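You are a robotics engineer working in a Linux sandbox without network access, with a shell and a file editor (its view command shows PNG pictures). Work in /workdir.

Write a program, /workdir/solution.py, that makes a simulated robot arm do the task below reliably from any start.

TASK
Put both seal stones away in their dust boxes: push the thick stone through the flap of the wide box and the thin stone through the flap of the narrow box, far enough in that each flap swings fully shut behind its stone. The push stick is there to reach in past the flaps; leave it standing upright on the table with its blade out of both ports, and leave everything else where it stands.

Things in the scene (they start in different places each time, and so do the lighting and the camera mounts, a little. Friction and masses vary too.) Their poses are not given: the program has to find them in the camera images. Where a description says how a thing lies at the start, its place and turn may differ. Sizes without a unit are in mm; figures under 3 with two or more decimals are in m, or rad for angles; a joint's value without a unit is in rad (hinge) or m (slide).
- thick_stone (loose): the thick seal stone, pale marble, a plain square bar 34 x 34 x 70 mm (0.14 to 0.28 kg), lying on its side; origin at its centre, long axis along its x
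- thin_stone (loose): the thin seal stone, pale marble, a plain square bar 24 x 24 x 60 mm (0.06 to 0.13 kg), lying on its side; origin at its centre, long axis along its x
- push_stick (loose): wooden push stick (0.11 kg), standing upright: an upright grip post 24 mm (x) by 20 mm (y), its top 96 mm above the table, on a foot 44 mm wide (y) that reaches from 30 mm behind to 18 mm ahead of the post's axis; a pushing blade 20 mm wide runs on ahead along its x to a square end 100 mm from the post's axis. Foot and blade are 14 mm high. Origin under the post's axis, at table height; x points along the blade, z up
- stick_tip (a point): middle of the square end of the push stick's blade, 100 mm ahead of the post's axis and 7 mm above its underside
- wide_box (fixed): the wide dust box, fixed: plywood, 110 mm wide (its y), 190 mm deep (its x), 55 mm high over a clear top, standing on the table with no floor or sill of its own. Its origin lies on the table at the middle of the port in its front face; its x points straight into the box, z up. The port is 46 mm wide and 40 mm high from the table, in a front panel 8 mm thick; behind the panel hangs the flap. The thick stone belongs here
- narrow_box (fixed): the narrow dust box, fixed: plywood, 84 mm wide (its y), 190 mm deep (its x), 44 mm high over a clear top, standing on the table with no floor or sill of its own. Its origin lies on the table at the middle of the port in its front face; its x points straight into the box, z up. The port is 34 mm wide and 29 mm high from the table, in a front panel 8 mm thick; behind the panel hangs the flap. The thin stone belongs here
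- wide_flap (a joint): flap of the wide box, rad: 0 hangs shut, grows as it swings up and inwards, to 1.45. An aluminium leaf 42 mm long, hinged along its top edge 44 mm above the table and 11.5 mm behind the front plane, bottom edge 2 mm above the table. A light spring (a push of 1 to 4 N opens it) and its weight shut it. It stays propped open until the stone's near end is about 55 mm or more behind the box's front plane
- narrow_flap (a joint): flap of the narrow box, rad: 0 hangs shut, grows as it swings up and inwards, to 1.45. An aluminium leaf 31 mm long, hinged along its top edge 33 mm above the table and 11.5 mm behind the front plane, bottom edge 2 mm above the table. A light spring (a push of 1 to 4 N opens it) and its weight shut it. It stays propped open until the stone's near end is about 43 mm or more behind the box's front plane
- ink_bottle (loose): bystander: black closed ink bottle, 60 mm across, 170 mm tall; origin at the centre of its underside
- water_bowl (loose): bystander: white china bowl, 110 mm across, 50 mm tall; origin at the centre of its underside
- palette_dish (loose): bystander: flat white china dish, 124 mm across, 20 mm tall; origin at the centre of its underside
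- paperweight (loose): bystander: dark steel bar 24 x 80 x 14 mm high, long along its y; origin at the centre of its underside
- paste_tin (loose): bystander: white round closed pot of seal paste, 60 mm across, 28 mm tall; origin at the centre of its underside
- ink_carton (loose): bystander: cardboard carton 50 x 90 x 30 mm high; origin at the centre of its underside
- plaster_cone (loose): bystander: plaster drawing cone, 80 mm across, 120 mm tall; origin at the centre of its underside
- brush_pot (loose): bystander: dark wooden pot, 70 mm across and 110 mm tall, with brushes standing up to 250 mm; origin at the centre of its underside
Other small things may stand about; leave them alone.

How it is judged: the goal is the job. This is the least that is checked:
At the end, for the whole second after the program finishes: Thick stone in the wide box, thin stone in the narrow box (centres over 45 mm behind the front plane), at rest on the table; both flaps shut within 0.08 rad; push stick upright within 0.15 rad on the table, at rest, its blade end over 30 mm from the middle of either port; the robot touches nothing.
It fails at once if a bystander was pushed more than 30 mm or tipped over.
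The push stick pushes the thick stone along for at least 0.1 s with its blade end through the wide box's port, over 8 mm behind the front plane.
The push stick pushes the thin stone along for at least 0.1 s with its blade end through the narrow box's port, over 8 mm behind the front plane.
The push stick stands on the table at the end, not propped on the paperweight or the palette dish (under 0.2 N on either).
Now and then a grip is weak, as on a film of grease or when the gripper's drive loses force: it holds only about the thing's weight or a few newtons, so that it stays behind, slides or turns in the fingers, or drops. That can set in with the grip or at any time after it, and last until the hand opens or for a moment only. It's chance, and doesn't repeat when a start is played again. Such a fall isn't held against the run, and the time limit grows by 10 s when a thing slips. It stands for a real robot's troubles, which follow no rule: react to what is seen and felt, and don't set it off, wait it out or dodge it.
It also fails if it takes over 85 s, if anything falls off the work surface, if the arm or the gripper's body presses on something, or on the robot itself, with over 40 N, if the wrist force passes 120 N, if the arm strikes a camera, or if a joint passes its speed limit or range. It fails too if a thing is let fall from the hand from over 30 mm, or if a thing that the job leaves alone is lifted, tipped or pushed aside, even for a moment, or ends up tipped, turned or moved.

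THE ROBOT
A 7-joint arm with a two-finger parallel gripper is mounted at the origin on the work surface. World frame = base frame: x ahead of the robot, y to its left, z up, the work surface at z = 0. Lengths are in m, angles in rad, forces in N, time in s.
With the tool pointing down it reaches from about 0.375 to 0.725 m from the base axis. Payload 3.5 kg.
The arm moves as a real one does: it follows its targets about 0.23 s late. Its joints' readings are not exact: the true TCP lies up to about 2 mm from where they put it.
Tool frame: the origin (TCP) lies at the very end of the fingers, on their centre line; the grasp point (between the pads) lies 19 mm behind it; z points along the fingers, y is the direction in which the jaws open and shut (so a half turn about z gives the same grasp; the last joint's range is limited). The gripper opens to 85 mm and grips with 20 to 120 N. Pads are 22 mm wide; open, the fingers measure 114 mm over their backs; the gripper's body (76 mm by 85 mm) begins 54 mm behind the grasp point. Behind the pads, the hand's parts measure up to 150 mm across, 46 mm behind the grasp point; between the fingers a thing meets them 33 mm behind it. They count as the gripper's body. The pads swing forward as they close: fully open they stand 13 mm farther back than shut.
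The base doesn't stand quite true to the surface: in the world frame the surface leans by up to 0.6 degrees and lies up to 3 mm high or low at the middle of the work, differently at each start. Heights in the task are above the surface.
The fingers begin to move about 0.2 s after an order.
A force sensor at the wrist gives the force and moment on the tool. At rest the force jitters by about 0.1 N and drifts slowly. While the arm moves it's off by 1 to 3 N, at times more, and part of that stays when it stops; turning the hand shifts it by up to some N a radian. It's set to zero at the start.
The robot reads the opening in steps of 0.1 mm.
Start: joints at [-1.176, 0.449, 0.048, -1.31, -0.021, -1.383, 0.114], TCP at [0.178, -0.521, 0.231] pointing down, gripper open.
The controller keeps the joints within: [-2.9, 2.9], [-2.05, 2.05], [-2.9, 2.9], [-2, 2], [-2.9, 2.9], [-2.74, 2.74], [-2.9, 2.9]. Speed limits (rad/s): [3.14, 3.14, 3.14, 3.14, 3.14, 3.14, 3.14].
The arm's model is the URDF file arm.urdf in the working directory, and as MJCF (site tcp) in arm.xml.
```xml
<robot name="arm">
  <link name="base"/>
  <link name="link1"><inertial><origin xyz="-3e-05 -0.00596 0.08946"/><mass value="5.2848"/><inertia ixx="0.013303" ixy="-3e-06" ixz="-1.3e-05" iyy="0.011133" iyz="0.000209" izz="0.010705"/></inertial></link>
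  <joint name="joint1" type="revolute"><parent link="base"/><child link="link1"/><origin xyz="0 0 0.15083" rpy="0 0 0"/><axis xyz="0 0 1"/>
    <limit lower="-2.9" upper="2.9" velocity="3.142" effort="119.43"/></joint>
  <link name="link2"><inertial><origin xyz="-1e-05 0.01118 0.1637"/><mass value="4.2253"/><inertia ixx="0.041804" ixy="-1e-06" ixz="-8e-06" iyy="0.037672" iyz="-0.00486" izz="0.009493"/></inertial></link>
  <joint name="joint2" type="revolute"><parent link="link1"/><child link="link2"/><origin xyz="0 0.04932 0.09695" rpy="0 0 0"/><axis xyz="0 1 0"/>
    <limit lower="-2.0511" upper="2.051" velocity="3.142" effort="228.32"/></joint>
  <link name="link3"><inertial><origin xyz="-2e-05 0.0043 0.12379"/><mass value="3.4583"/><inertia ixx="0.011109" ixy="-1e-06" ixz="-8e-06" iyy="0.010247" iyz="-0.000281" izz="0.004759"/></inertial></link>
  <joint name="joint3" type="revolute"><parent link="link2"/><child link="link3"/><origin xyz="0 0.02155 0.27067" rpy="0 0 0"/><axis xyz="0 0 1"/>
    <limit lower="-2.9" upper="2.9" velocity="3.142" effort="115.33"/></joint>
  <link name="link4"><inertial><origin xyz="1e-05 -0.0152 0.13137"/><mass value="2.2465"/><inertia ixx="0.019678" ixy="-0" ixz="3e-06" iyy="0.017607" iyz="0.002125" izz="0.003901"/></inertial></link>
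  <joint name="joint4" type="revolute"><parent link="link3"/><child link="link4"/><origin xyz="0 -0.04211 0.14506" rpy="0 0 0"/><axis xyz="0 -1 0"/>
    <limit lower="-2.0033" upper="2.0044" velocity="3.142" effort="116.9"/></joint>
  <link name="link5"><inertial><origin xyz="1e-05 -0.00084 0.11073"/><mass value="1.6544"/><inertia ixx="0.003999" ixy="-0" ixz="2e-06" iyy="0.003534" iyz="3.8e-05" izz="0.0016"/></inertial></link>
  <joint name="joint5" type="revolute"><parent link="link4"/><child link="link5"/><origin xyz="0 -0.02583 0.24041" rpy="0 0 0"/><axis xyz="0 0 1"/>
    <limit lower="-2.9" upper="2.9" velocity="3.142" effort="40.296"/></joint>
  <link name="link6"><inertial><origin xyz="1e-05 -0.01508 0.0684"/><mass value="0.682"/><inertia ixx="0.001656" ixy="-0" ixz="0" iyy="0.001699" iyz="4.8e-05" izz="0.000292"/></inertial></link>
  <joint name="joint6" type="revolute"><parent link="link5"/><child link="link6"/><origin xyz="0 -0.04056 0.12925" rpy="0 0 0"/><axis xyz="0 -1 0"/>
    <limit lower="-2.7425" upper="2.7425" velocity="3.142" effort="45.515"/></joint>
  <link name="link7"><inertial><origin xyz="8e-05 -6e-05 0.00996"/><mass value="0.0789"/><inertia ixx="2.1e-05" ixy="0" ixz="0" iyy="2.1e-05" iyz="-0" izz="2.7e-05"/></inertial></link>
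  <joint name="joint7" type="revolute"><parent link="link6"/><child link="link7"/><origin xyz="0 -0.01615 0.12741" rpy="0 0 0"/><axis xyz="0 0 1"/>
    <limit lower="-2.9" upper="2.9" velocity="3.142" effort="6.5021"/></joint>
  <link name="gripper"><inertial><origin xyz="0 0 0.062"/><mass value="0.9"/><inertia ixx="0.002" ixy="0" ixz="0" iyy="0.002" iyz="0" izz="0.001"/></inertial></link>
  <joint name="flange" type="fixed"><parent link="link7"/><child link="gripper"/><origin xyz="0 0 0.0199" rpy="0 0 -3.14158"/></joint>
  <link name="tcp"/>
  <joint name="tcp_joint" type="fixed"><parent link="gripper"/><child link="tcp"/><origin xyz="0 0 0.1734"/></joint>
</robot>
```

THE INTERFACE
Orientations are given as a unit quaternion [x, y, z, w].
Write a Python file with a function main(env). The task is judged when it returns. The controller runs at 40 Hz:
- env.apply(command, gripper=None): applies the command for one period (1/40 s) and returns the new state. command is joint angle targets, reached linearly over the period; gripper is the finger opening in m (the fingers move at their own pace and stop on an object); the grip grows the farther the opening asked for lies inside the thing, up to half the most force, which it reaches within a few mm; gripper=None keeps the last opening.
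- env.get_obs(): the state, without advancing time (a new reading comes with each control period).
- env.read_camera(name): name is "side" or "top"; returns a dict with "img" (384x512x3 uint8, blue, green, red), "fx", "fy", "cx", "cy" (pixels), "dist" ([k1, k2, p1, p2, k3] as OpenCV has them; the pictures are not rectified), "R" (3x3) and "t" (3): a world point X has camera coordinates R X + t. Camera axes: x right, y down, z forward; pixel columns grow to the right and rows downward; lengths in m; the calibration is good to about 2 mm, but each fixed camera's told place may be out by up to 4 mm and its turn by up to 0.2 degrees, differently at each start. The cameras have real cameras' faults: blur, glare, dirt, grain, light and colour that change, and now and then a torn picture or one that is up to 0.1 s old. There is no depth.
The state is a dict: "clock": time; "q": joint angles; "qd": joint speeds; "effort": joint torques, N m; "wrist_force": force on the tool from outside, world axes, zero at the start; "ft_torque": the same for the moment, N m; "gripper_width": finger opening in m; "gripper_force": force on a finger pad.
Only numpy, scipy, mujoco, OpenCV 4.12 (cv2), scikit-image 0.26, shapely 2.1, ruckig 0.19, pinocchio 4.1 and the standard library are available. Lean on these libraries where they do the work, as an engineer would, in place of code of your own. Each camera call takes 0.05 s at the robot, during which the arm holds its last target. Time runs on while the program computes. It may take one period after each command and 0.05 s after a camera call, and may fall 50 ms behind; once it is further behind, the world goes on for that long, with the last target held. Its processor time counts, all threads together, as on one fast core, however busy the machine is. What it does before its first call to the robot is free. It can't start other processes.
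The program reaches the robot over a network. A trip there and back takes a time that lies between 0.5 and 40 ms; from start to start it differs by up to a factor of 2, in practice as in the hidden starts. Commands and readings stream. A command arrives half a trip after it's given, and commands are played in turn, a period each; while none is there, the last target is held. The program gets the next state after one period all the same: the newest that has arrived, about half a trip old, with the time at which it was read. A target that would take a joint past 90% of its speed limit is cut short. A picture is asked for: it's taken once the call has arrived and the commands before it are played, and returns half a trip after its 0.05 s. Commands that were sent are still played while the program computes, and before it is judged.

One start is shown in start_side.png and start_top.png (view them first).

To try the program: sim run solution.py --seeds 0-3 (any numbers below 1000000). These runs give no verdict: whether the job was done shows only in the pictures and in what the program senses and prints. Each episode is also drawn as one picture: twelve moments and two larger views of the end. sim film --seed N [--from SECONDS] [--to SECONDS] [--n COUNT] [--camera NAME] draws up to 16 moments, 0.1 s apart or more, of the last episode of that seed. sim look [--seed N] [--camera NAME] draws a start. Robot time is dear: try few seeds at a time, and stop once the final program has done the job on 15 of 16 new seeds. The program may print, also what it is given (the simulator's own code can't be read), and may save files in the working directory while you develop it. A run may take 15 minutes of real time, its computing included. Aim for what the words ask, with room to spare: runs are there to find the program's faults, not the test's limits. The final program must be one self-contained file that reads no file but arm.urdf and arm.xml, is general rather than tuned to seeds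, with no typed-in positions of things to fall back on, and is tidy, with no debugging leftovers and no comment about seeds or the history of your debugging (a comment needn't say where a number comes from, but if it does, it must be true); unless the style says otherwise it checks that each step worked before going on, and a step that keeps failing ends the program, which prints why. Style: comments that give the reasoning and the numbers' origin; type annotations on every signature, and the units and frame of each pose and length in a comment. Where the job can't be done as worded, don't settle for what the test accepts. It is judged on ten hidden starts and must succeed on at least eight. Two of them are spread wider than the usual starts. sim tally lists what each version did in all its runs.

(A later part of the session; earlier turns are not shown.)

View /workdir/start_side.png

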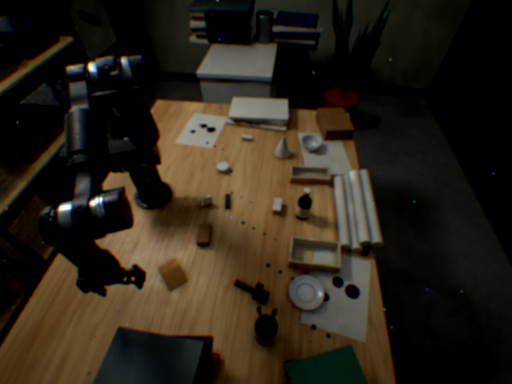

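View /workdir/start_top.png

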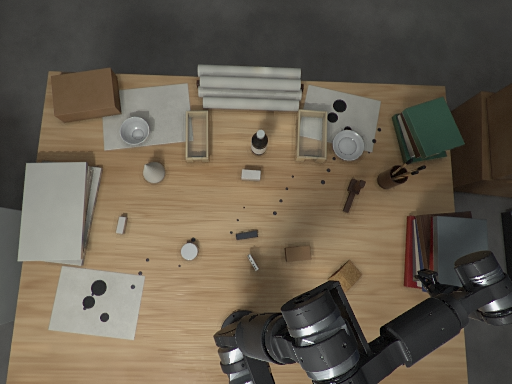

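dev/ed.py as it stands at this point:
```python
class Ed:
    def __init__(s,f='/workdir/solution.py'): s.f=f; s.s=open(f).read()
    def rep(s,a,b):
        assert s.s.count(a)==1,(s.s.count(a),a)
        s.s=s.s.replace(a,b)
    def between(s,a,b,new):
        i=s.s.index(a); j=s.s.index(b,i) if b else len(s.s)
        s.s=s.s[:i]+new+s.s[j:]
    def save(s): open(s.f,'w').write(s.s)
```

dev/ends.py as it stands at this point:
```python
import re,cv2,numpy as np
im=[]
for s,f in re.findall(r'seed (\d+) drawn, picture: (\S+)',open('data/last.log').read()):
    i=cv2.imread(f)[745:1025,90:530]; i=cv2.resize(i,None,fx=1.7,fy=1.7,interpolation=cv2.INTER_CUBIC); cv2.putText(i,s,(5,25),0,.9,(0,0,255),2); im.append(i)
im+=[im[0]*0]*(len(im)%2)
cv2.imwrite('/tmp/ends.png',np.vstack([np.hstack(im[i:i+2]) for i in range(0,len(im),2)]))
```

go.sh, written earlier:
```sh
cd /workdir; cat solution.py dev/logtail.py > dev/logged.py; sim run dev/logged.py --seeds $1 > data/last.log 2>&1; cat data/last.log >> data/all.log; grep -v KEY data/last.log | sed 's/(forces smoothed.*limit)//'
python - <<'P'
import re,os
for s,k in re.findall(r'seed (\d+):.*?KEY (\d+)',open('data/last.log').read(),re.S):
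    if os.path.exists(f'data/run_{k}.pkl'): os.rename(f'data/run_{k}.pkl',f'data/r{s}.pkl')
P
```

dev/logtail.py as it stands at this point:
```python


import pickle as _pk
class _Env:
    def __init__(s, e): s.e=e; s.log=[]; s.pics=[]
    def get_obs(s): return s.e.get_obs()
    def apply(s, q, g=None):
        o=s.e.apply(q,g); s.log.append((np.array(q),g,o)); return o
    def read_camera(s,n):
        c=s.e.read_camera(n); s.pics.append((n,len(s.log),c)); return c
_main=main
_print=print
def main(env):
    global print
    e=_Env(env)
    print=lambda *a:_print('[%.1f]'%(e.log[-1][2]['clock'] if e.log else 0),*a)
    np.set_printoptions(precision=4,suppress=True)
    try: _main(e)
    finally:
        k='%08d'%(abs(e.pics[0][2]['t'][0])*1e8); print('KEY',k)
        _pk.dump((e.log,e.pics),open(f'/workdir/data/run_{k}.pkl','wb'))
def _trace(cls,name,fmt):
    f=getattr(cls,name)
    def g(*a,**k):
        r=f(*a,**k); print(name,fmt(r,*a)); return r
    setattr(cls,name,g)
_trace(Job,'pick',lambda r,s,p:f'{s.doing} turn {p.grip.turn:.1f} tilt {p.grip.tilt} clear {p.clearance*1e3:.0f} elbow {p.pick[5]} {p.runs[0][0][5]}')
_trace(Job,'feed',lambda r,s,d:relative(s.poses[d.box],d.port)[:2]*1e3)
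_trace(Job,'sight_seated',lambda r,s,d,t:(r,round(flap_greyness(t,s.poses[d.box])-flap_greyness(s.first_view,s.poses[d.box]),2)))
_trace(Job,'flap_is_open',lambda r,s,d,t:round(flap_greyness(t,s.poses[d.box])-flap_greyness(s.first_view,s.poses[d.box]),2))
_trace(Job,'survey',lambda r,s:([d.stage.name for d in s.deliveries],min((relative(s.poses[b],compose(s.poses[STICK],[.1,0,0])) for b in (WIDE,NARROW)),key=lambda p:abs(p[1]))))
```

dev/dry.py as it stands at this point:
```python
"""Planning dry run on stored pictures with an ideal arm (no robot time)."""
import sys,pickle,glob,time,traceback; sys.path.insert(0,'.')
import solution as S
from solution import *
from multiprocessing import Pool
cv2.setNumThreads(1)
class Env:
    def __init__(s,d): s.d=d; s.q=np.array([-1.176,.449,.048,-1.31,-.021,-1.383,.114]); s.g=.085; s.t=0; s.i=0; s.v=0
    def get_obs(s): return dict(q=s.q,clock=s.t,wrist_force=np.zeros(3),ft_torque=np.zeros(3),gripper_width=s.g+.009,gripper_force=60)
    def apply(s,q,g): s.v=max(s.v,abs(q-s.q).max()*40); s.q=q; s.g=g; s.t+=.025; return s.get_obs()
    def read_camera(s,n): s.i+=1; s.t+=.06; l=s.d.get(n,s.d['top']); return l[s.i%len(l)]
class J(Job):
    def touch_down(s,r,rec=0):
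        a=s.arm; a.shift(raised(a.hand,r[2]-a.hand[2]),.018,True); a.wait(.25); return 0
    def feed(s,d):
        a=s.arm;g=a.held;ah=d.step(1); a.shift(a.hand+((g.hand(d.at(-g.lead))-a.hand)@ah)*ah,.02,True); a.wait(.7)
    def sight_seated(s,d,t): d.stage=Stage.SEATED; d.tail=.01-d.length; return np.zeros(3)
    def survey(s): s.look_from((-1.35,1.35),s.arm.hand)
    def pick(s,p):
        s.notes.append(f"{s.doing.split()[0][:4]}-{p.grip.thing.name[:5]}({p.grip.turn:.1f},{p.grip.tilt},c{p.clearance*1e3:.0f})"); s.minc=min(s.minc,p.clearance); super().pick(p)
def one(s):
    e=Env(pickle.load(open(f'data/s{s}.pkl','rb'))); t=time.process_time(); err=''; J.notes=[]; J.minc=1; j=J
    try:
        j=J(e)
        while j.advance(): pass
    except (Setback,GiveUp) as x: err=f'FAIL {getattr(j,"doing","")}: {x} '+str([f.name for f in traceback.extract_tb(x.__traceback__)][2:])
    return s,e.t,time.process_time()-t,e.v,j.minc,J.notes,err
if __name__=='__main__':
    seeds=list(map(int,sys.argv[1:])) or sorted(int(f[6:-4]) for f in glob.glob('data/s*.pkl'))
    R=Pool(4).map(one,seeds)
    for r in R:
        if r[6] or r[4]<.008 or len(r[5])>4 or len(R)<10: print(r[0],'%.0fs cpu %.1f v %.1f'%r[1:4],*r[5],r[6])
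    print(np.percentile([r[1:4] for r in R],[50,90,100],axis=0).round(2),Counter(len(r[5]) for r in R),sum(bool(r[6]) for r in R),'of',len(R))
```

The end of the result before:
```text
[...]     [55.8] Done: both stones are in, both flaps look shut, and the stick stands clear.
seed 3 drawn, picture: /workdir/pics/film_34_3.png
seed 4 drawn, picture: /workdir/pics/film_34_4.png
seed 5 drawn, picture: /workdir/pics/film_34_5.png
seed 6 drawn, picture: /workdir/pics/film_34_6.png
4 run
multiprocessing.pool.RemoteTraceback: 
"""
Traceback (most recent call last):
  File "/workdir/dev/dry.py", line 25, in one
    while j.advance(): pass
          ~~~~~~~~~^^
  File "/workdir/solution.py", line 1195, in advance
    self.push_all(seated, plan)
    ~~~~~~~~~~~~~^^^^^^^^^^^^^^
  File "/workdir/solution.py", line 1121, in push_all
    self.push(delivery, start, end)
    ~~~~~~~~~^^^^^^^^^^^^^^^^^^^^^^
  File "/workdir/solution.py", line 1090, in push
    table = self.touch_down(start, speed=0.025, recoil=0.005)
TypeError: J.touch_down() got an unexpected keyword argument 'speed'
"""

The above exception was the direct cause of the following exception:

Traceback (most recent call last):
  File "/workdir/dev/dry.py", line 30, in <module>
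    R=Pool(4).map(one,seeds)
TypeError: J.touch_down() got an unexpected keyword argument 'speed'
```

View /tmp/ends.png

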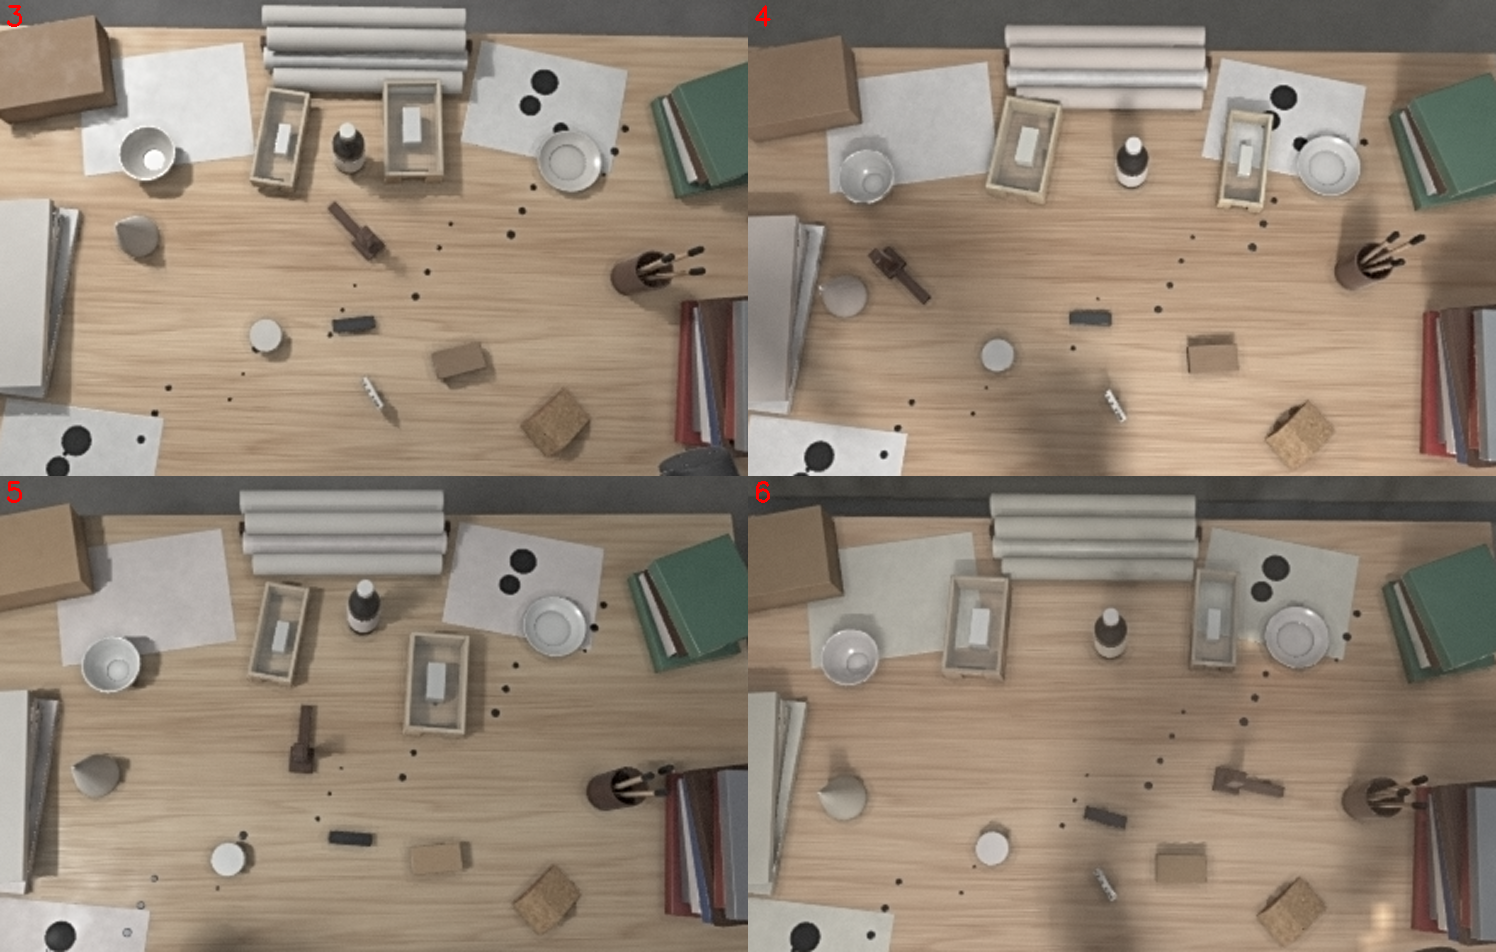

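```bash
cd /workdir; wc -l solution.py; grep -c "def " solution.py; grep -o "def \w*" solution.py | sort | uniq -d; sed -i 's/def touch_down(s,r,rec=0)/def touch_down(s,r,speed=.018,recoil=0)/; s/a.hand\[2\]),.018,True)/a.hand[2]),speed,True)/' dev/dry.py
python - <<'E'
import sys; sys.path.insert(0,'dev')
from ed import Ed
e=Ed('dev/logtail.py')
e.between("_trace(Job,'sight_seated'","_trace(Job,'survey'",'''_trace(Job,'sight_seated',lambda r,s,d,t:r)
def _depth(s,d,t):
    m=max((t.polish(d.stone,compose(s.poses[d.box],[x,0,0])) for x in (.07,.09,.11)),key=lambda m:m.score)
    return 'tail %.0f (%.2f)'%(1e3*(relative(s.poses[d.box],m.pose)[0]-d.length/2),m.score)
_trace(Job,'flap_is_open',lambda r,s,d,t:(round(flap_greyness(t,s.poses[d.box])-flap_greyness(s.first_view,s.poses[d.box]),2),_depth(s,d,t)))
''')
e.rep("print(name,fmt(r,*a))","x=fmt(r,*a); x is None or print(name,x)")
e.save()
E
OMP_NUM_THREADS=1 python dev/dry.py; bash dev/go.sh 9-14;  python dev/ends.py
```

View /tmp/ends.png

```text
1232 solution.py
90
def __init__
def plan
11 55s cpu 3.4 v 2.3 seat-thick(0.0,0,c38) seat-thin (0.0,0,c1000) taki-push (0.0,0,c7) 
155 67s cpu 4.0 v 2.0 movi-thick(0.0,0,c16) seat-thin (0.0,0,c29) movi-push (0.0,0,c50) seat-thick(0.0,0,c46) taki-push (0.0,0,c70) 
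176 55s cpu 3.5 v 2.4 seat-thick(0.0,0,c26) seat-thin (0.0,-0.5,c8) taki-push (0.0,-0.5,c22) 
[[53.7   3.42  2.1 ]
 [62.03  4.23  2.39]
 [68.15  5.24  2.4 ]] Counter({3: 115, 4: 25, 5: 1}) 0 of 141
seed 9: ran (54.97 s, 1.75 s of it while the program computed)
  peaks : {'wrist_N': 25.95, 'joint_speed': 0.57}
  printed:
    [4.7] pick seating the thick stone turn 0.0 tilt 0 clear 24 elbow 0.0 0.0
    [11.2] feed [-2.3157 -0.    ]
    [13.8] sight_seated [-0.023   0.0028  0.0578]
    [16.4] pick seating the thin stone turn 0.0 tilt 0 clear 28 elbow 0.0 0.0
    [22.8] feed [-0.1307 -1.8442]
    [25.4] sight_seated [-0.0212 -0.003  -0.0542]
    [27.8] pick taking the push stick turn 0.0 tilt 0 clear 49 elbow 0.0 0.0
    [53.0] flap_is_open (0.01, 'tail 69 (0.86)')
    [53.0] flap_is_open (-0.01, 'tail 65 (0.89)')
    [53.0] survey (['HOME', 'HOME'], array([-0.1094, -0.0217,  0.2114]))
    [53.0] Done: both stones are in, both flaps look shut, and the stick stands clear.
seed 10: ran (54.65 s, 1.55 s of it while the program computed)
  peaks : {'wrist_N': 23.19, 'joint_speed': 0.61}
  printed:
    [4.2] pick seating the thin stone turn 0.0 tilt 0 clear 25 elbow 0.0 0.0
    [10.3] feed [ 4.8458 -0.    ]
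    [12.9] sight_seated [-0.0179 -0.0007  0.0077]
    [15.6] pick seating the thick stone turn 0.0 tilt 0 clear 38 elbow 0.0 0.0
    [21.8] feed [0.1386 2.1856]
    [24.3] sight_seated [-0.0258 -0.0005 -0.0643]
    [26.6] pick taking the push stick turn 0.0 tilt 0 clear 54 elbow 0.0 0.0
    [52.6] flap_is_open (-0.01, 'tail 66 (0.90)')
    [52.6] flap_is_open (0.01, 'tail 62 (0.92)')
    [52.6] survey (['HOME', 'HOME'], array([-0.1264,  0.088 ,  5.8357]))
    [52.6] Done: both stones are in, both flaps look shut, and the stick stands clear.
seed 11: ran (77.75 s, 4.16 s of it while the program computed)
  peaks : {'wrist_N': 118.26, 'joint_speed': 0.72}
  printed:
    [3.9] pick seating the thick stone turn 0.0 tilt 0 clear 38 elbow -0.3 0.0
    [12.0] feed [ 7.1127 -0.    ]
    [14.5] sight_seated [-0.0222 -0.0032 -0.    ]
    [16.8] pick seating the thin stone turn 0.0 tilt 0 clear 1000 elbow 0.0 0.0
    [23.4] feed [7.8561 2.936 ]
    [25.9] sight_seated [-0.0202  0.0019  0.0155]
    [28.9] pick taking the push stick turn 0.0 tilt 0 clear 8 elbow 0.0 0.0
    [55.9] flap_is_open (0.13, 'tail 75 (0.85)')
    [55.9] flap_is_open (0.11, 'tail 69 (0.87)')
    [55.9] survey (['SEATED', 'HOME'], array([-0.2073,  0.0806,  3.3203]))
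    [55.9] Setback while pushing the thin stone: the flap of the wide box is still open.
    [56.9] flap_is_open (0.03, 'tail 75 (0.85)')
    [56.9] flap_is_open (-0.01, 'tail 70 (0.89)')
    [56.9] survey (['LOOSE', 'HOME'], array([-0.2072,  0.0803,  3.324 ]))
    [61.1] Setback while moving the thick stone aside: the hand met something on its way.
    [63.2] flap_is_open (0.02, 'tail 75 (0.85)')
    [63.2] flap_is_open (0.0, 'tail 70 (0.89)')
    [63.2] survey (['LOOSE', 'HOME'], array([-0.2073,  0.0806,  3.3203]))
    [66.2] Setback while moving the thick stone aside: the hand met something on its way.
    [68.2] flap_is_open (0.03, 'tail 75 (0.85)')
    [68.2] flap_is_open (-0.0, 'tail 70 (0.89)')
    [68.2] survey (['LOOSE', 'HOME'], array([-0.2072,  0.0801,  3.324 ]))
    [71.2] Setback while moving the thick stone aside: the hand met something on its way.
    [73.3] flap_is_open (0.08, 'tail 75 (0.85)')
    [73.3] flap_is_open (0.05, 'tail 70 (0.88)')
    [73.3] survey (['LOOSE', 'HOME'], array([-0.2072,  0.0803,  3.324 ]))
    [76.4] Setback while moving the thick stone aside: the hand met something on its way.
    [76.4] Stopped: moving the thick stone aside keeps failing.
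seed 12: ran (72.89 s, 3.09 s of it while the program computed)
  peaks : {'wrist_N': 18.8, 'joint_speed': 0.66}
  printed:
    [4.6] pick seating the thick stone turn 0.0 tilt -0.5 clear 11 elbow 0.0 -0.6
    [5.1] Setback while seating the thick stone: the thick stone slipped.
    [8.3] flap_is_open (0.0, 'tail 35 (0.15)')
    [8.3] flap_is_open (0.01, 'tail 83 (0.18)')
    [8.3] survey (['LOOSE', 'LOOSE'], array([-0.0671, -0.4341,  4.6043]))
    [12.3] pick seating the thick stone turn 0.0 tilt -0.5 clear 11 elbow 0.0 -0.6
    [19.6] feed [3.7534 0.    ]
    [22.6] sight_seated [-0.0225  0.0013  0.0193]
    [25.7] pick seating the thin stone turn 0.0 tilt 0 clear 48 elbow 0.0 0.0
    [26.2] Setback while seating the thin stone: the thin stone slipped.
    [28.9] sight_seated [-0.0227  0.0018  0.0321]
    [28.9] flap_is_open (0.02, 'tail 85 (0.17)')
    [28.9] survey (['SEATED', 'LOOSE'], array([-0.0671, -0.4341,  4.6043]))
    [32.4] pick seating the thin stone turn 0.0 tilt 0 clear 45 elbow 0.0 0.0
    [38.8] feed [ 0.9586 -0.8457]
    [41.4] sight_seated [-0.0179 -0.0024 -0.0155]
    [43.9] pick taking the push stick turn 0.0 tilt 0 clear 49 elbow 0.0 0.0
    [70.7] flap_is_open (0.02, 'tail 76 (0.89)')
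    [70.7] flap_is_open (0.01, 'tail 67 (0.73)')
    [70.7] survey (['HOME', 'HOME'], array([-0.0673, -0.4342,  4.608 ]))
    [70.7] Done: both stones are in, both flaps look shut, and the stick stands clear.
seed 13: ran (55.83 s, 1.66 s of it while the program computed)
  peaks : {'wrist_N': 22.09, 'joint_speed': 0.62}
  printed:
    [4.6] pick seating the thin stone turn 0.0 tilt 0 clear 66 elbow 0.0 0.0
    [10.8] feed [-0.3423 -0.    ]
    [13.3] sight_seated [-0.0197  0.0009 -0.0155]
    [16.4] pick seating the thick stone turn 0.0 tilt 0 clear 59 elbow 0.0 0.0
    [24.3] feed [-1.2995 -1.0893]
    [26.8] sight_seated [-0.0227 -0.0015 -0.0386]
    [28.8] pick taking the push stick turn 0.0 tilt 0 clear 55 elbow 0.0 0.0
    [53.9] flap_is_open (-0.01, 'tail 71 (0.89)')
    [53.9] flap_is_open (-0.02, 'tail 67 (0.90)')
    [53.9] survey (['HOME', 'HOME'], array([-0.1854, -0.2978,  5.387 ]))
    [53.9] Done: both stones are in, both flaps look shut, and the stick stands clear.
seed 14: ran (56.82 s, 1.65 s of it while the program computed)
  peaks : {'wrist_N': 18.19, 'joint_speed': 0.74}
  printed:
    [4.2] pick seating the thick stone turn 0.0 tilt -0.25 clear 37 elbow 0.0 0.0
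    [11.8] feed [4.8259 0.    ]
    [14.5] sight_seated [-0.023   0.0028  0.0514]
    [17.1] pick seating the thin stone turn 0.0 tilt 0 clear 15 elbow 0.0 0.0
    [23.4] feed [ 3.4475 -1.807 ]
    [26.0] sight_seated [-0.0186  0.0018  0.0619]
    [28.6] pick taking the push stick turn 0.0 tilt 0 clear 57 elbow 0.0 0.0
    [54.6] flap_is_open (0.01, 'tail 73 (0.57)')
    [54.6] flap_is_open (0.01, 'tail 66 (0.89)')
    [54.6] survey (['HOME', 'HOME'], array([-0.1896,  0.4399,  2.1257]))
    [54.6] Done: both stones are in, both flaps look shut, and the stick stands clear.
seed 9 drawn, picture: /workdir/pics/film_40_9.png
seed 10 drawn, picture: /workdir/pics/film_40_10.png
seed 11 drawn, picture: /workdir/pics/film_40_11.png
seed 12 drawn, picture: /workdir/pics/film_40_12.png
seed 13 drawn, picture: /workdir/pics/film_40_13.png
seed 14 drawn, picture: /workdir/pics/film_40_14.png
6 run
```

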